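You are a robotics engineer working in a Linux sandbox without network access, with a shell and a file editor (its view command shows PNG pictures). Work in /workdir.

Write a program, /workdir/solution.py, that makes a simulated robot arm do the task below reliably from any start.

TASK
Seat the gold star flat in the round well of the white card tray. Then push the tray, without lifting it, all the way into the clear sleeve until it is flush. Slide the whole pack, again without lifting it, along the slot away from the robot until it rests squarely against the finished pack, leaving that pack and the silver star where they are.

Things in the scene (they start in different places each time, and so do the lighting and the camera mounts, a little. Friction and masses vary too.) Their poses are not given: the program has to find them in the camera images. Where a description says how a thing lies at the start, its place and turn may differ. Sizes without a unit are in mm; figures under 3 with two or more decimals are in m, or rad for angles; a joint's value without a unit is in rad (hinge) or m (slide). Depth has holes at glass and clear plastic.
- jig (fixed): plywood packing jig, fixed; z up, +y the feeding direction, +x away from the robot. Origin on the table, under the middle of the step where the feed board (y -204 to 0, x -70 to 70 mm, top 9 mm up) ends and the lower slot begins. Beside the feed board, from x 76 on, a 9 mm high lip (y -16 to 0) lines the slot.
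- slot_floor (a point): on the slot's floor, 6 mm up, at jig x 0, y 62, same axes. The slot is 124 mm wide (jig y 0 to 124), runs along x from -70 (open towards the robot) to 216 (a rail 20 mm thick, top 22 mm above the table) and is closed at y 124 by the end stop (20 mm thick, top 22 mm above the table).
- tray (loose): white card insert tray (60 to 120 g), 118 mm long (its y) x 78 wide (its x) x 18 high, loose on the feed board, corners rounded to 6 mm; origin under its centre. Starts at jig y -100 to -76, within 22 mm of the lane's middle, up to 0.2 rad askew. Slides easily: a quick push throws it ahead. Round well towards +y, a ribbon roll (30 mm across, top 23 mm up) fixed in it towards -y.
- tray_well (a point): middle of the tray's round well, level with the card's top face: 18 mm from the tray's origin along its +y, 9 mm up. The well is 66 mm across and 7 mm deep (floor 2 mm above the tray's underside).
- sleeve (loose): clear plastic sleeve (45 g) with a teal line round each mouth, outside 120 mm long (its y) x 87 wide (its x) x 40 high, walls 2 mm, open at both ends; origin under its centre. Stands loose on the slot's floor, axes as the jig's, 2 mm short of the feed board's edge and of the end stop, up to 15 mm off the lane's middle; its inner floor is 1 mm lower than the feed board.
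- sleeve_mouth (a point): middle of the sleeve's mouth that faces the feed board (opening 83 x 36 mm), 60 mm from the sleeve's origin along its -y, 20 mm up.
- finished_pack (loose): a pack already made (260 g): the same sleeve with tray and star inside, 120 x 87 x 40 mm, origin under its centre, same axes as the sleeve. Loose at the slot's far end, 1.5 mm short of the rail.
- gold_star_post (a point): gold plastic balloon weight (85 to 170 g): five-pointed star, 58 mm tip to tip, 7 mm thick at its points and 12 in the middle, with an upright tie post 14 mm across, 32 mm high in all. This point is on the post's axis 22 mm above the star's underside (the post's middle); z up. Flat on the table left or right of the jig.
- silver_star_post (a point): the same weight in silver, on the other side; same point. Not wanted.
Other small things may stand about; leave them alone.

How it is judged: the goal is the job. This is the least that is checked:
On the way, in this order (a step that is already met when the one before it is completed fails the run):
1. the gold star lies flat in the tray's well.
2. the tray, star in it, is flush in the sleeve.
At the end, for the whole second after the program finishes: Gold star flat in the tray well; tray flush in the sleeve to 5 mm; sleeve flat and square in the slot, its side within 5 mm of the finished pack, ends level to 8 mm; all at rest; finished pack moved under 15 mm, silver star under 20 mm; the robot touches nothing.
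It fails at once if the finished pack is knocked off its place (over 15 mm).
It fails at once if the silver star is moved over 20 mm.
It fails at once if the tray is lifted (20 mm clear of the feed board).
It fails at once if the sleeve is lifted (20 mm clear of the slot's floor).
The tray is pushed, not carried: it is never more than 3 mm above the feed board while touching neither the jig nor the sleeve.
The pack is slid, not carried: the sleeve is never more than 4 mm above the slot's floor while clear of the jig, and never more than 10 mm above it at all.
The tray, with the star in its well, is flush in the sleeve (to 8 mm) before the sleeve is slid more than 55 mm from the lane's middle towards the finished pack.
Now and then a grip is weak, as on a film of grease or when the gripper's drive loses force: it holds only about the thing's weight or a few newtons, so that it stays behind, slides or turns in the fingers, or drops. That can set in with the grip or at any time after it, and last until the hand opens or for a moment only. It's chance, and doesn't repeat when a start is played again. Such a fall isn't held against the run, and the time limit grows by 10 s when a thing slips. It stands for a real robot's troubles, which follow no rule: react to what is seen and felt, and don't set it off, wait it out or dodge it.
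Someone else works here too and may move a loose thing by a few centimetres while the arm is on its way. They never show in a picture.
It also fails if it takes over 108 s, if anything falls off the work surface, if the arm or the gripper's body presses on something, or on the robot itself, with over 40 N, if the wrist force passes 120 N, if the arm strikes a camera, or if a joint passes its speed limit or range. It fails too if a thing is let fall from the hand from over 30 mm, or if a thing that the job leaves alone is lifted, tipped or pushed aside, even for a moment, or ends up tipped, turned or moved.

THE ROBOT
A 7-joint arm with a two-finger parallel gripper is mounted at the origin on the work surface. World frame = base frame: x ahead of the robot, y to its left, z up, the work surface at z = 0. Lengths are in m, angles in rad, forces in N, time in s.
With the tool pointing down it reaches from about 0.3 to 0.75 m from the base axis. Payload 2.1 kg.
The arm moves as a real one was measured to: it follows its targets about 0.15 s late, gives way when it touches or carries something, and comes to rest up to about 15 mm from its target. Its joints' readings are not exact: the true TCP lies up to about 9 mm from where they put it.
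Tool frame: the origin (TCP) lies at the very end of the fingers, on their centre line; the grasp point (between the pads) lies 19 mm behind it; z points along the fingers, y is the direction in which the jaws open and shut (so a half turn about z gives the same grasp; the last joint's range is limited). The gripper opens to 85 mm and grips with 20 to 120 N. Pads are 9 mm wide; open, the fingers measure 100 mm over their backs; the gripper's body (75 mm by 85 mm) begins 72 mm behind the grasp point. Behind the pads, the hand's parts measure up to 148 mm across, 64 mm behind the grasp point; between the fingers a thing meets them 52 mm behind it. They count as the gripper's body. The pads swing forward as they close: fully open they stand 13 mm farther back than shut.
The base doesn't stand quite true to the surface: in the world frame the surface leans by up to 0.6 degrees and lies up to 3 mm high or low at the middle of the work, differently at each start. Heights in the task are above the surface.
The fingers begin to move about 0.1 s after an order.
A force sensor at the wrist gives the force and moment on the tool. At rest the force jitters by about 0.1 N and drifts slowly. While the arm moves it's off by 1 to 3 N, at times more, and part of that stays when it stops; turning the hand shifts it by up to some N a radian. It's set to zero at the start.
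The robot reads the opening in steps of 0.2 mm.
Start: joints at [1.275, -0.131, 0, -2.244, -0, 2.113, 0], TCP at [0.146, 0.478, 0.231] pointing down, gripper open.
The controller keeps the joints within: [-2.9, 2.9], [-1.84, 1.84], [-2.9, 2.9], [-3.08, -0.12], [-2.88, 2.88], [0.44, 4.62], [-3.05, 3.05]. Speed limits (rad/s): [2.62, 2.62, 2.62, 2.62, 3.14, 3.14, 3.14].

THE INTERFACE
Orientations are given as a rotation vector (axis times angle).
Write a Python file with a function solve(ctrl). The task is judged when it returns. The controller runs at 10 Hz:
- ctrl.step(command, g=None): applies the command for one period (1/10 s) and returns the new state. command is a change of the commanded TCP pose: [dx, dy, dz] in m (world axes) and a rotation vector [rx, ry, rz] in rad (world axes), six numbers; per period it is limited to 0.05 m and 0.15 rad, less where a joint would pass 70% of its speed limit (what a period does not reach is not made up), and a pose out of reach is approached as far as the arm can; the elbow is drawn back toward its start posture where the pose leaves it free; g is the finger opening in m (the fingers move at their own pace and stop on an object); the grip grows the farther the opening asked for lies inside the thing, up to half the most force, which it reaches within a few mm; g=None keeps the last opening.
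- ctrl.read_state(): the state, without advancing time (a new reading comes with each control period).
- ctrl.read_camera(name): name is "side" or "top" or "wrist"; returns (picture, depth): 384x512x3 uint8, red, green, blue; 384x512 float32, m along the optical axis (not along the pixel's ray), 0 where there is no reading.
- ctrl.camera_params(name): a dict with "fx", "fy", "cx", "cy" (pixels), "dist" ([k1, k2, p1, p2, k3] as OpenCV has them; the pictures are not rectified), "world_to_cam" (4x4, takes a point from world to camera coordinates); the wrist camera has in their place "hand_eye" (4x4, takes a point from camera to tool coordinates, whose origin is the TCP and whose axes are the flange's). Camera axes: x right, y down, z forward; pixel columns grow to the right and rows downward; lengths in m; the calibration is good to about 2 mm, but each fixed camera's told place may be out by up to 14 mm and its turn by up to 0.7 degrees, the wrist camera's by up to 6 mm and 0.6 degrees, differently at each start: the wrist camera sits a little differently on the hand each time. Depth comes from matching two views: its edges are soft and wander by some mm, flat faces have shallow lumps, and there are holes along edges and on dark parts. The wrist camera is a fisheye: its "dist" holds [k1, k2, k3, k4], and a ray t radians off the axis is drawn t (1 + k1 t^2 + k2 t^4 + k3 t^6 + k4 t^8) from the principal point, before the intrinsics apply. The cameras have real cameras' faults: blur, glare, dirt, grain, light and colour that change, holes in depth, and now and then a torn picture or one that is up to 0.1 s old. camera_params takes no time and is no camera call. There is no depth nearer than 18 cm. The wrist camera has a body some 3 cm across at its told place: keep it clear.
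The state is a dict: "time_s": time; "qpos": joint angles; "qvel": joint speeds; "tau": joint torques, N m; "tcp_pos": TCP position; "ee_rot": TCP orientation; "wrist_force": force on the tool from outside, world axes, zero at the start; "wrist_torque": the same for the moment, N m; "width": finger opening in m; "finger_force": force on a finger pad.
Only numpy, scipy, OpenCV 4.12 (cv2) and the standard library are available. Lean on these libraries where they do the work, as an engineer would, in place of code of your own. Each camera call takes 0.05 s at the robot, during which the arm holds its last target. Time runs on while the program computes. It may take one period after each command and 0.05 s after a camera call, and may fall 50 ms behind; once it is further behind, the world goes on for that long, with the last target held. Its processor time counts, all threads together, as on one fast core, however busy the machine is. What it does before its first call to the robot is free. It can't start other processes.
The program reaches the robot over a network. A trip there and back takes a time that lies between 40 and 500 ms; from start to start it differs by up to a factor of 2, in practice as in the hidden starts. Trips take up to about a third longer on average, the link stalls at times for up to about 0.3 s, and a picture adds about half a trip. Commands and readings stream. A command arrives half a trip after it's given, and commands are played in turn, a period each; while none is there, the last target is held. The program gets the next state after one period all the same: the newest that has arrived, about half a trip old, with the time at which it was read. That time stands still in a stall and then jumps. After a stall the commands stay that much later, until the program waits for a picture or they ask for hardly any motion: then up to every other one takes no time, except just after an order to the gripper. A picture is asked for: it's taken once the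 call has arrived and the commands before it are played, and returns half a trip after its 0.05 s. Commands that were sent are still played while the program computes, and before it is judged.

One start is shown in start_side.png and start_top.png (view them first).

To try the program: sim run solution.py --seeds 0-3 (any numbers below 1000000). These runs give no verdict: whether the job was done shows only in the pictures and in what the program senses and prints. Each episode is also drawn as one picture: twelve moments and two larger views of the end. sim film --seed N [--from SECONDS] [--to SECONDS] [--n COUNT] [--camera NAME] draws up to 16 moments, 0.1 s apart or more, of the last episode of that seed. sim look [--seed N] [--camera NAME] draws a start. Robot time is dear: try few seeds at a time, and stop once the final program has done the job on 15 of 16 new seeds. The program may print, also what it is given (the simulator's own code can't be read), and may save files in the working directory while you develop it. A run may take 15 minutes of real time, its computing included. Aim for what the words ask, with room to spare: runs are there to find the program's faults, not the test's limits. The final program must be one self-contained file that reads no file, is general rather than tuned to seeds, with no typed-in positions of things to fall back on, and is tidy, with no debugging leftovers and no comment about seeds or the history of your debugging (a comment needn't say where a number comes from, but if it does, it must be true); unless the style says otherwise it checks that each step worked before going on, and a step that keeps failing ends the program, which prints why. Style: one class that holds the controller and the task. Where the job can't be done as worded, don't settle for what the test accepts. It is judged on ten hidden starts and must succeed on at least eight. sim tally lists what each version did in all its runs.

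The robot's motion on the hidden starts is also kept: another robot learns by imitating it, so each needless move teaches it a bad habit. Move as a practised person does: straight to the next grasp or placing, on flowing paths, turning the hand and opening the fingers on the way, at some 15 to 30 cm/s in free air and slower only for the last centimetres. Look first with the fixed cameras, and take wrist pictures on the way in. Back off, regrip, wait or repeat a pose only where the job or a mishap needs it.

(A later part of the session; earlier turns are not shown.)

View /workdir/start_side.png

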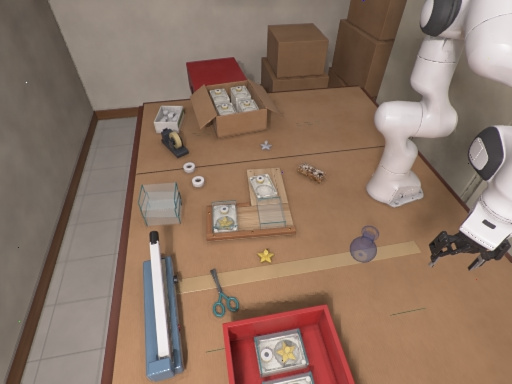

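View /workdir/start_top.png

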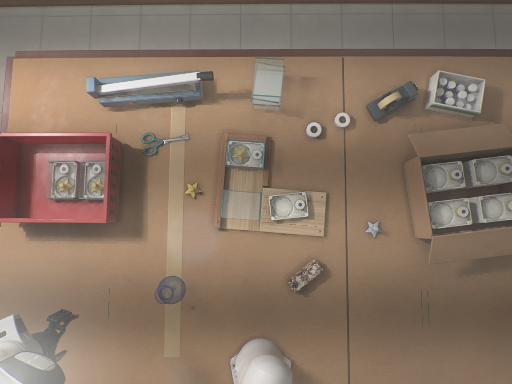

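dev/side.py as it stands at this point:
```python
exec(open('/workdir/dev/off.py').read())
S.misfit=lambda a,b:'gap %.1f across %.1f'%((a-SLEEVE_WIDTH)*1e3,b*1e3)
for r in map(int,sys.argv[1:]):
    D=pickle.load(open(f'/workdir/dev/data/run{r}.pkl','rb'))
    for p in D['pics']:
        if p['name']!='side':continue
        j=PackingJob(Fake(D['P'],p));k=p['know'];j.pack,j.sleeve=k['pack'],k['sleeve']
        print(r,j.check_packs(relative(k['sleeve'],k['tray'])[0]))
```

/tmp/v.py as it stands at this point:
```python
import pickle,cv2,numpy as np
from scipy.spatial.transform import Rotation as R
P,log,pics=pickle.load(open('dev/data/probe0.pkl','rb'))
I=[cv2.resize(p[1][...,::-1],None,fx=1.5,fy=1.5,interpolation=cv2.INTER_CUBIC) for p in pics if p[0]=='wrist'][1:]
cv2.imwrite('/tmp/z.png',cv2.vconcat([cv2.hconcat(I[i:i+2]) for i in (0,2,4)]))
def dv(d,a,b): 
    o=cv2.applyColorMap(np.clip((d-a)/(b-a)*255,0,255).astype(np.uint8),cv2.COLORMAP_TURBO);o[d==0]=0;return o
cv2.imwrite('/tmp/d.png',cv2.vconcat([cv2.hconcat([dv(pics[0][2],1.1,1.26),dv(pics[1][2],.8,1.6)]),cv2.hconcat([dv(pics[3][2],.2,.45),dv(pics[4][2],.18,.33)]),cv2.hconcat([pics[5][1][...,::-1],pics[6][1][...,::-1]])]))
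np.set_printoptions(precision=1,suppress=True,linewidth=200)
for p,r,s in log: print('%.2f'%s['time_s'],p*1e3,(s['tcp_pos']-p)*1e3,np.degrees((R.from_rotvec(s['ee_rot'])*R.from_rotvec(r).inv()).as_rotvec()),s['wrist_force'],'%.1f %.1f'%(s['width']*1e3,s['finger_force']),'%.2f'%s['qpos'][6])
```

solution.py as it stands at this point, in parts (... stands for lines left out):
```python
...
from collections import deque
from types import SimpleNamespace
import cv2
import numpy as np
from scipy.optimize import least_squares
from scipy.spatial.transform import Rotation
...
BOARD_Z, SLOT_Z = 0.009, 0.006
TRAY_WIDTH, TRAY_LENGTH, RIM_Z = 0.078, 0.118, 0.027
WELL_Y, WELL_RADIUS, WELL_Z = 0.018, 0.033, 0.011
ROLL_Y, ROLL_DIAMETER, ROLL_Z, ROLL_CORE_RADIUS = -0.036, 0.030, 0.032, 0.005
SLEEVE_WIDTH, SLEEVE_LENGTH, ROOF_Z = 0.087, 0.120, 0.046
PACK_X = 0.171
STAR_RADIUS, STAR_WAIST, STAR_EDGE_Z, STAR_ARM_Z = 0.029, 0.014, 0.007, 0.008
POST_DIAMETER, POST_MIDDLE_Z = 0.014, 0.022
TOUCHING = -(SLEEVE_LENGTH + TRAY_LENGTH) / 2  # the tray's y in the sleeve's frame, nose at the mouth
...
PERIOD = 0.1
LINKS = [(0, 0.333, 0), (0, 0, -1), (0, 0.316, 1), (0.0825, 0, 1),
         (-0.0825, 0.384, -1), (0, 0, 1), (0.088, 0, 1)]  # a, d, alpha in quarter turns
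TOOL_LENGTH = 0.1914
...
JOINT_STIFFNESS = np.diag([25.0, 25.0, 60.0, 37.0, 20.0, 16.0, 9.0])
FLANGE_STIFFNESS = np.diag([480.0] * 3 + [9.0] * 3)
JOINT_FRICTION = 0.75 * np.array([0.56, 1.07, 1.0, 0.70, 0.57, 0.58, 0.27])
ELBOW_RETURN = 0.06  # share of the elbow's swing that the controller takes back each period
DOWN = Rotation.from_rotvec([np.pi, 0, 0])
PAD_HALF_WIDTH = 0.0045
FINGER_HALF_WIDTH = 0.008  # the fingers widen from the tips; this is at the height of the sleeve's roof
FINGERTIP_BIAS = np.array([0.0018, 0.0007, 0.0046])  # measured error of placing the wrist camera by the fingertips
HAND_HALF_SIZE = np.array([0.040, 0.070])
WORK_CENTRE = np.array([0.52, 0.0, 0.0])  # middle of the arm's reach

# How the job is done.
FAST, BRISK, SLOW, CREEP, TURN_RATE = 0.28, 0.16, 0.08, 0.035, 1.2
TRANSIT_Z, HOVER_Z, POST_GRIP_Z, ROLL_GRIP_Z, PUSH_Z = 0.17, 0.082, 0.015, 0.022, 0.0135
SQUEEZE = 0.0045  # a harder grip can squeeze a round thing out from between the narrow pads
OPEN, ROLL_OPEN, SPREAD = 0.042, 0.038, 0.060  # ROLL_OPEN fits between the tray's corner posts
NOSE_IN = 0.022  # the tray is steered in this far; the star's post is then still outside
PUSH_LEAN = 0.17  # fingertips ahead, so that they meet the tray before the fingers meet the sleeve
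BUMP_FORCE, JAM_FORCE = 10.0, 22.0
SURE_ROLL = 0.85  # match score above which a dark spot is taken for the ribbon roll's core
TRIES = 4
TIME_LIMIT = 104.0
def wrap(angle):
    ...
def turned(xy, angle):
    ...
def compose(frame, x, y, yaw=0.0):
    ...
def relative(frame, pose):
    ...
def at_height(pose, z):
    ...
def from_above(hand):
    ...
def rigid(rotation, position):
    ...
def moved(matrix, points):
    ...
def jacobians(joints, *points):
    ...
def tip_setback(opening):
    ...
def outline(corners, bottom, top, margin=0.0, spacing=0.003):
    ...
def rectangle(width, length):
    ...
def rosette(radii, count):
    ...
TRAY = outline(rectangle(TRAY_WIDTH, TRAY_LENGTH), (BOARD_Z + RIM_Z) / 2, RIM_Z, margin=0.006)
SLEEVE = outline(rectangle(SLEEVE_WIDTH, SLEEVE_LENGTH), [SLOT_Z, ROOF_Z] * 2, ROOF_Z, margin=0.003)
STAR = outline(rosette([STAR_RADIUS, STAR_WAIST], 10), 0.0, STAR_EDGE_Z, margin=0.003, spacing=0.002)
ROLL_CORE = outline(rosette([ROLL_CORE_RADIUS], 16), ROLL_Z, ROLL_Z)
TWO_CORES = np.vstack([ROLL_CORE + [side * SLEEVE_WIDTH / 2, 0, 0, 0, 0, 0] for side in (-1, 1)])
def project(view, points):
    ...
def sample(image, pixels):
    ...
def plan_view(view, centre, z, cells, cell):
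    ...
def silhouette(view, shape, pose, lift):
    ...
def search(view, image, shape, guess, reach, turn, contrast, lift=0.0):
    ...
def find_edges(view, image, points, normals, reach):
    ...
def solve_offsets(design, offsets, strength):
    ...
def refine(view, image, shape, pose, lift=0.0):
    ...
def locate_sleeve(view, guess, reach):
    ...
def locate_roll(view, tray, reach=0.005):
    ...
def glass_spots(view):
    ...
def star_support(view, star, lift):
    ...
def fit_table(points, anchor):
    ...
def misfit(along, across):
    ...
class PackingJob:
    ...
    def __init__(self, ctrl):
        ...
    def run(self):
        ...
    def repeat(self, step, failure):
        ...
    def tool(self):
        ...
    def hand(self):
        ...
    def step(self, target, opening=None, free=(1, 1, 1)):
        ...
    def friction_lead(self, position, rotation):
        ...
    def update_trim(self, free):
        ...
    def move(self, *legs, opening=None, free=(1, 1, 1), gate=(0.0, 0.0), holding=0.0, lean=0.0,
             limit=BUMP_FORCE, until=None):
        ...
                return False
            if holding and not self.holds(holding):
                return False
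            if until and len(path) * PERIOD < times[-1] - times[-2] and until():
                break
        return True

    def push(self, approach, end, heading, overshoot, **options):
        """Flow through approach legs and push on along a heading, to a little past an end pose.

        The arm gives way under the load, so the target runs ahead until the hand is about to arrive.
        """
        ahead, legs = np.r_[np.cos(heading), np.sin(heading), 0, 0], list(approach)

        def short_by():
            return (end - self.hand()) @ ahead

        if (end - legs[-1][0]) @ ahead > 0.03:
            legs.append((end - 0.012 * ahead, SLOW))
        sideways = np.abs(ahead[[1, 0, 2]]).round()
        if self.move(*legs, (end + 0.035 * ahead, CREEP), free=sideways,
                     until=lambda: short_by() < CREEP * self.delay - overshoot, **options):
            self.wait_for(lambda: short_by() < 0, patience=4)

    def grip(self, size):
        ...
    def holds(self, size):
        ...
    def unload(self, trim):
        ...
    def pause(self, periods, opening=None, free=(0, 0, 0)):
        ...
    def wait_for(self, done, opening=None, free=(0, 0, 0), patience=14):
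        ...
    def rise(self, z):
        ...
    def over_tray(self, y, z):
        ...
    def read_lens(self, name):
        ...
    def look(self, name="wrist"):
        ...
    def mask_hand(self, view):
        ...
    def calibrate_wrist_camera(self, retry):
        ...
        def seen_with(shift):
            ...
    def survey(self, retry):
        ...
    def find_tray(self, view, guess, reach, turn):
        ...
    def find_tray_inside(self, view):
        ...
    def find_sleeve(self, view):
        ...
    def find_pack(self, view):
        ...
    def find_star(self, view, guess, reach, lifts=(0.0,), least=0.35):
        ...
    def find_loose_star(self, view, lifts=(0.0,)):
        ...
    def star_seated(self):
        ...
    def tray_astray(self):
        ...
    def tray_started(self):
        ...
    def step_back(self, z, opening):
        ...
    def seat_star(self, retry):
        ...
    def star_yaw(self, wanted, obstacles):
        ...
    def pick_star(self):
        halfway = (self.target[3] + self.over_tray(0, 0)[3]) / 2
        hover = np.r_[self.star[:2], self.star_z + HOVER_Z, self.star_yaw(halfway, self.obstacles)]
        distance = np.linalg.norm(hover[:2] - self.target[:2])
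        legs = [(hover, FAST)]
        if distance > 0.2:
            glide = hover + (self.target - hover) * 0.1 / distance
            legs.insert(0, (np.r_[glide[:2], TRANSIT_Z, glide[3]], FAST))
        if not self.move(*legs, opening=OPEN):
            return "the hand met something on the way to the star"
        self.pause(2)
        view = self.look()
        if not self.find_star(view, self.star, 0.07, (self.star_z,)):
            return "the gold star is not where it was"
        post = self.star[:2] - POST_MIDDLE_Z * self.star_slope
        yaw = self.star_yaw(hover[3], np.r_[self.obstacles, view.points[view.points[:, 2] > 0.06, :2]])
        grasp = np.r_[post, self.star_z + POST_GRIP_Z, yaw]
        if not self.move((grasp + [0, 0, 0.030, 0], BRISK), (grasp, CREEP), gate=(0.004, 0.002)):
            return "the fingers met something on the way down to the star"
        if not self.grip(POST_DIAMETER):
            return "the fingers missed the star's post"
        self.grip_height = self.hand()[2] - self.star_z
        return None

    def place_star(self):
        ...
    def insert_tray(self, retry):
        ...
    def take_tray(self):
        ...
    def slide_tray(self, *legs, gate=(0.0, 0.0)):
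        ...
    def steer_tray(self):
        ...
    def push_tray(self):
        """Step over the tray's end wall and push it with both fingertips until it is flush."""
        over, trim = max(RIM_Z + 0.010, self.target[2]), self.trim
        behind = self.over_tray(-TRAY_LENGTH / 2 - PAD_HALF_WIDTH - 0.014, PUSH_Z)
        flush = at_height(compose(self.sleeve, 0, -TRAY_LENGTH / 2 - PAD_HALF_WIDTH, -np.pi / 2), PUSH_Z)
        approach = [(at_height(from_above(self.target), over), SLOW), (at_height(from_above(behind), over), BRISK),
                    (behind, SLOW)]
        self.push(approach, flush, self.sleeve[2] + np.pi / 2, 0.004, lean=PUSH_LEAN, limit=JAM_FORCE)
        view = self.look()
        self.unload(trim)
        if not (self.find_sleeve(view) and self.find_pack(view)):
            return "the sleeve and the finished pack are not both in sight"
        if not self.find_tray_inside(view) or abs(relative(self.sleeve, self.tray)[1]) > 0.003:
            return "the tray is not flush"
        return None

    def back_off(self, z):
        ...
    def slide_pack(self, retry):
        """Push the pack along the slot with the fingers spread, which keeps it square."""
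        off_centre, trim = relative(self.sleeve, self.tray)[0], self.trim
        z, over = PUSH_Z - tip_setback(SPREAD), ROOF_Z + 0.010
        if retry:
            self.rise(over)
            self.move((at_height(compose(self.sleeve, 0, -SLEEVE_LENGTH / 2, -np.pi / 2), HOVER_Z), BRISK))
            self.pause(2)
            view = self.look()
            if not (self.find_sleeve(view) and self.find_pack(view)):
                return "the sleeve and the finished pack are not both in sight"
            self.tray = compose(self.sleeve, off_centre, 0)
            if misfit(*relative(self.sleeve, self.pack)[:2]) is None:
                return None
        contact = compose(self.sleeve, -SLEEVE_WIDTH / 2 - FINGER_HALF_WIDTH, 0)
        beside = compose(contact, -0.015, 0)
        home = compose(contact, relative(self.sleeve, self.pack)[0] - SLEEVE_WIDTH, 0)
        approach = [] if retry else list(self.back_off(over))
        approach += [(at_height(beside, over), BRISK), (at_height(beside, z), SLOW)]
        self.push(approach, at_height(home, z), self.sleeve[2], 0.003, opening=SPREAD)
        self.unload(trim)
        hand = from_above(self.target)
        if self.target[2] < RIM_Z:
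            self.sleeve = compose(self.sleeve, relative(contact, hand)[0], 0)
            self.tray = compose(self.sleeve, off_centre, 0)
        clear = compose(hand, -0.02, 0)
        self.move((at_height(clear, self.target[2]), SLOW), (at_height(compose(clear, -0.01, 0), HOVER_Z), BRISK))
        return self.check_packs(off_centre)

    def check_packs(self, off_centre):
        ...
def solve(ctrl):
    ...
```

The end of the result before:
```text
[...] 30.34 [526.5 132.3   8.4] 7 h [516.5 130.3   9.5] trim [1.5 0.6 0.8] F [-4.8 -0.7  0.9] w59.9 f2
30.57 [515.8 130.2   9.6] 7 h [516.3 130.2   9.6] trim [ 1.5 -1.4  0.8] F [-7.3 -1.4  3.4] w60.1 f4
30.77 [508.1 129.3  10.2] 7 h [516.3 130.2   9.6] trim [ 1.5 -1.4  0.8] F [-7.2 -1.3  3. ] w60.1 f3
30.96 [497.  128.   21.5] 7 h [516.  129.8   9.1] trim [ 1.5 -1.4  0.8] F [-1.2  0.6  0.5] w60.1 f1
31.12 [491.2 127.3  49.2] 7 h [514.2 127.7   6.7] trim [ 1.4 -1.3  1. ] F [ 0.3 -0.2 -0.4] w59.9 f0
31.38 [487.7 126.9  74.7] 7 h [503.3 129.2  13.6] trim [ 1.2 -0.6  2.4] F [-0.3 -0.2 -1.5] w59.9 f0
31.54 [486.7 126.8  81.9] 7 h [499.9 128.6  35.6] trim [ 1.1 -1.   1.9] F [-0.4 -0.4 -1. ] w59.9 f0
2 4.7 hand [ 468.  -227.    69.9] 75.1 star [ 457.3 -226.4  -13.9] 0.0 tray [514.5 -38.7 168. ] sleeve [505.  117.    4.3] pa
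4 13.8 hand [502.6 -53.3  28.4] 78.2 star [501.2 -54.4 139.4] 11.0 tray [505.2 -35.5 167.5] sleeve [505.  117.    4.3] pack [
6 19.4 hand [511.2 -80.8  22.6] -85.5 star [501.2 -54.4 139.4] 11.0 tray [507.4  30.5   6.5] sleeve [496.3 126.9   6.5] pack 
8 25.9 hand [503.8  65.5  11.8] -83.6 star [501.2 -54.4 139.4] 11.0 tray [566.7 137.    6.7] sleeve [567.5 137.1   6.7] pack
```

```bash
cd /workdir; cat > dev/obs.py <<'E'
exec(open('/workdir/dev/off.py').read())
O=[]
for r in map(int,sys.argv[1:]):
    D=pickle.load(open(f'/workdir/dev/data/run{r}.pkl','rb'));p=D['pics'][2]
    j=PackingJob(Fake(D['P'],p));j.hand_eye=p['hand_eye'];v=j.look();st=D['pics'][3]['know']['star']
    P=v.points[v.points[:,2]>.06];d=np.linalg.norm(P[:,:2]-st[:2],axis=1);N=P[d<.13]
    print(r,len(N),(N-[st[0],st[1],0])[:12]*1e3)
    o=cv2.resize(p['im'][...,::-1],None,fx=1.25,fy=1.25)
    if len(N):
        for u in project(v,N): cv2.circle(o,(int(u[0]*1.25),int(u[1]*1.25)),2,(0,0,255),-1)
    O.append(o)
while len(O)%3:O.append(O[0]*0)
cv2.imwrite('/tmp/z.png',cv2.vconcat([cv2.hconcat(O[i:i+3]) for i in range(0,len(O),3)]))
E
python3 dev/obs.py 14 13 12 7 6 5
```

View /tmp/z.png

```text
14 1 [[33.5 -8.3 64.9]]
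13 0 []
12 1 [[-16.6  -0.2  79.7]]
7 28 [[ -70.  -106.    75.1]
 [ -66.6 -107.3   65. ]
 [ -64.9 -106.8   78.1]
 [ -61.4 -107.6   68.7]
 [ -58.4 -104.6   63.6]
 [ -56.9 -105.6   75.2]
 [ -53.1 -105.9   66.3]
 [ -52.2 -105.    80. ]
 [ -48.5 -104.8   72. ]
 [ -44.2 -105.5   62.2]
 [ -44.  -104.    77.2]
 [ -39.9 -103.7   69.1]]
6 0 []
5 0 []
```

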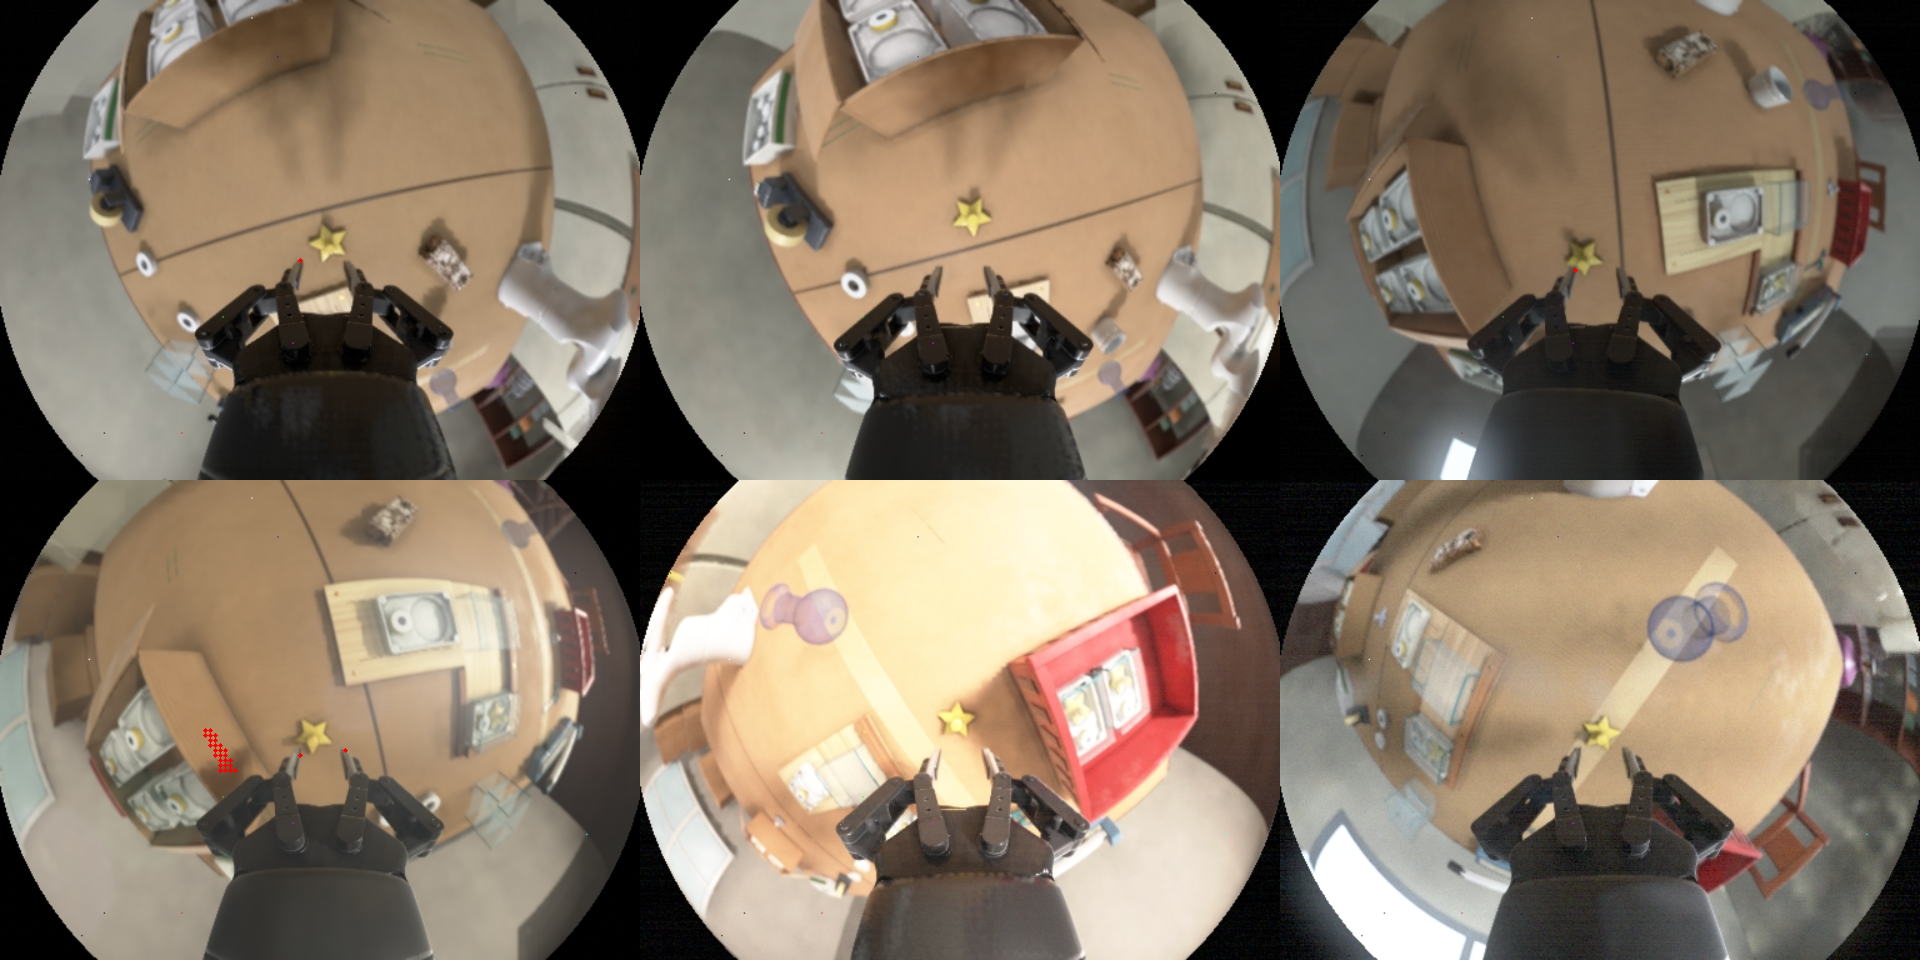

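```bash
cd /workdir; python3 - <<'E'
s=open('solution.py').read()
def R(a,b):
    global s
    assert s.count(a)==1,(s.count(a),a)
    s=s.replace(a,b)
R('''        yaw = self.star_yaw(hover[3], np.r_[self.obstacles, view.points[view.points[:, 2] > 0.06, :2]])
        grasp = np.r_[post, self.star_z + POST_GRIP_Z, yaw]
''','''        tall = view.points[view.points[:, 2] > 0.06, :2]
        tall = tall[np.linalg.norm(tall - hover[:2], axis=1) > 0.05]  # leaves out the fingers themselves
        grasp = np.r_[post, self.star_z + POST_GRIP_Z, self.star_yaw(hover[3], np.r_[self.obstacles, tall])]
''')
R('0.015, 0.022, 0.0135','0.015, 0.022, 0.0145')
R('SQUEEZE = 0.0045','SQUEEZE = 0.0035')
R('''    def push(self, approach, end, heading, overshoot, **options):
        """Flow through approach legs and push on along a heading, to a little past an end pose.

        The arm gives way under the load, so the target runs ahead until the hand is about to arrive.
''','''    def push(self, approach, end, heading, give, **options):
        """Flow through approach legs and push on along a heading to an end pose.

        The arm yields to the load, so the target runs up to `give` past the end, until the hand is about to arrive.
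''')
R('''(end + 0.035 * ahead, CREEP), free=sideways,
                     until=lambda: short_by() < CREEP * self.delay - overshoot, **options):
            self.wait_for(lambda: short_by() < 0, patience=4)''','''(end + give * ahead, CREEP), free=sideways,
                     until=lambda: short_by() < CREEP * self.delay - 0.005, **options):
            self.wait_for(lambda: short_by() < 0, patience=4)''')
R('np.pi / 2, 0.004, lean','np.pi / 2, 0.035, lean')
R('self.sleeve[2], 0.003, opening=SPREAD','self.sleeve[2], 0.008 if retry else 0.005, opening=SPREAD')
open('solution.py','w').write(s)
E
cat > dev/h.py <<'E'
exec(open('/workdir/dev/off.py').read())
for r in (7,8,14):
    D=pickle.load(open(f'/workdir/dev/data/run{r}.pkl','rb'));p=D['pics'][1]
    j=PackingJob(Fake(D['P'],p));v=j.look('top');P=v.points
    for y0,y1 in((-.6,-.45),(-.45,-.35),(-.35,-.2),(.2,.35),(.35,.5)):
        m=(P[:,0]>.33)&(P[:,0]<.75)&(P[:,1]>y0)&(P[:,1]<y1);print(r,y0,y1,round(P[m,2].max(),3),end=' | ')
    print()
E
python3 dev/h.py
cat > dev/f1.py <<'E'
# fault: the fingers let the star go for a moment while it is carried
_st=Rec.step
def _st2(s,cmd,g=None):
    j=s.job
    if not hasattr(s,'fault'): s.fault=0
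    if s.fault==0 and j.grip_height is not None and j.target[2]>.07 and np.linalg.norm(j.target[:2]-j.tray[:2])<DIST: s.fault=1;print('fault at',j.state['time_s'])
    if 0<s.fault<4:
        g=.02 if s.fault<3 else POST_DIAMETER-SQUEEZE; s.fault+=1
    return _st(s,cmd,g)
Rec.step=_st2
E
(echo "DIST=0.06"; cat dev/f1.py) > /tmp/f.py; python3 dev/mk.py /tmp/f.py; sim run dev/rec.py --seeds 61,62
```

```text
7 -0.6 -0.45 0.134 | 7 -0.45 -0.35 0.022 | 7 -0.35 -0.2 0.037 | 7 0.2 0.35 0.013 | 7 0.35 0.5 0.111 | 
8 -0.6 -0.45 0.126 | 8 -0.45 -0.35 0.121 | 8 -0.35 -0.2 0.024 | 8 0.2 0.35 0.012 | 8 0.35 0.5 0.113 | 
14 -0.6 -0.45 0.132 | 14 -0.45 -0.35 0.015 | 14 -0.35 -0.2 0.031 | 14 0.2 0.35 0.032 | 14 0.35 0.5 0.111 | 
seed 61: ran (31.3 s, 1.06 s of it while the program computed)
  peaks (forces smoothed over 0.04 s; joint_speed as a share of its limit): {'wrist_N': 2.95, 'joint_speed': 0.36}; upsets: ['gold_star was moved 24 mm at 4.2 s']
  printed:
    8.8 s: the star was not brought to the tray
    fault at 16.2667
    17.5 s: the star is not seen in the fingers
    in well [-1.2 33.4] z 23.6
    23.4 s: the fingers missed the star's post
    in well [-0.7 31.6] z 21.9
    29.8 s: the fingers missed the star's post
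    Stopped: the gold star could not be seated in the well
    run 16 cpu [0.04, 0.22, 0.04, 0.29, 0.04, 0.02, 0.27, 0.04, 0.3, 0.04] delay 0.42 handeye [-1.9 -2.5 -2.4]
seed 62: ran (35.38 s, 1.15 s of it while the program computed)
  peaks (forces smoothed over 0.04 s; joint_speed as a share of its limit): {'wrist_N': 4.1, 'joint_speed': 0.5}; upsets: ['gold_star was moved 25 mm at 3.7 s']
  printed:
    fault at 8.875
    9.6 s: the star was not brought to the tray
    19.3 s: the fingers missed the star's post
    26.5 s: the fingers missed the star's post
    33.8 s: the fingers missed the star's post
    Stopped: the gold star could not be seated in the well
    run 15 cpu [0.03, 0.22, 0.04, 0.28, 0.08, 0.09, 0.04, 0.27, 0.04, 0.28, 0.04] delay 0.43 handeye [-2.3 -1.1  1.3]
seed 61 drawn, picture: /workdir/pics/film_18_61.png
seed 62 drawn, picture: /workdir/pics/film_18_62.png
2 run
```

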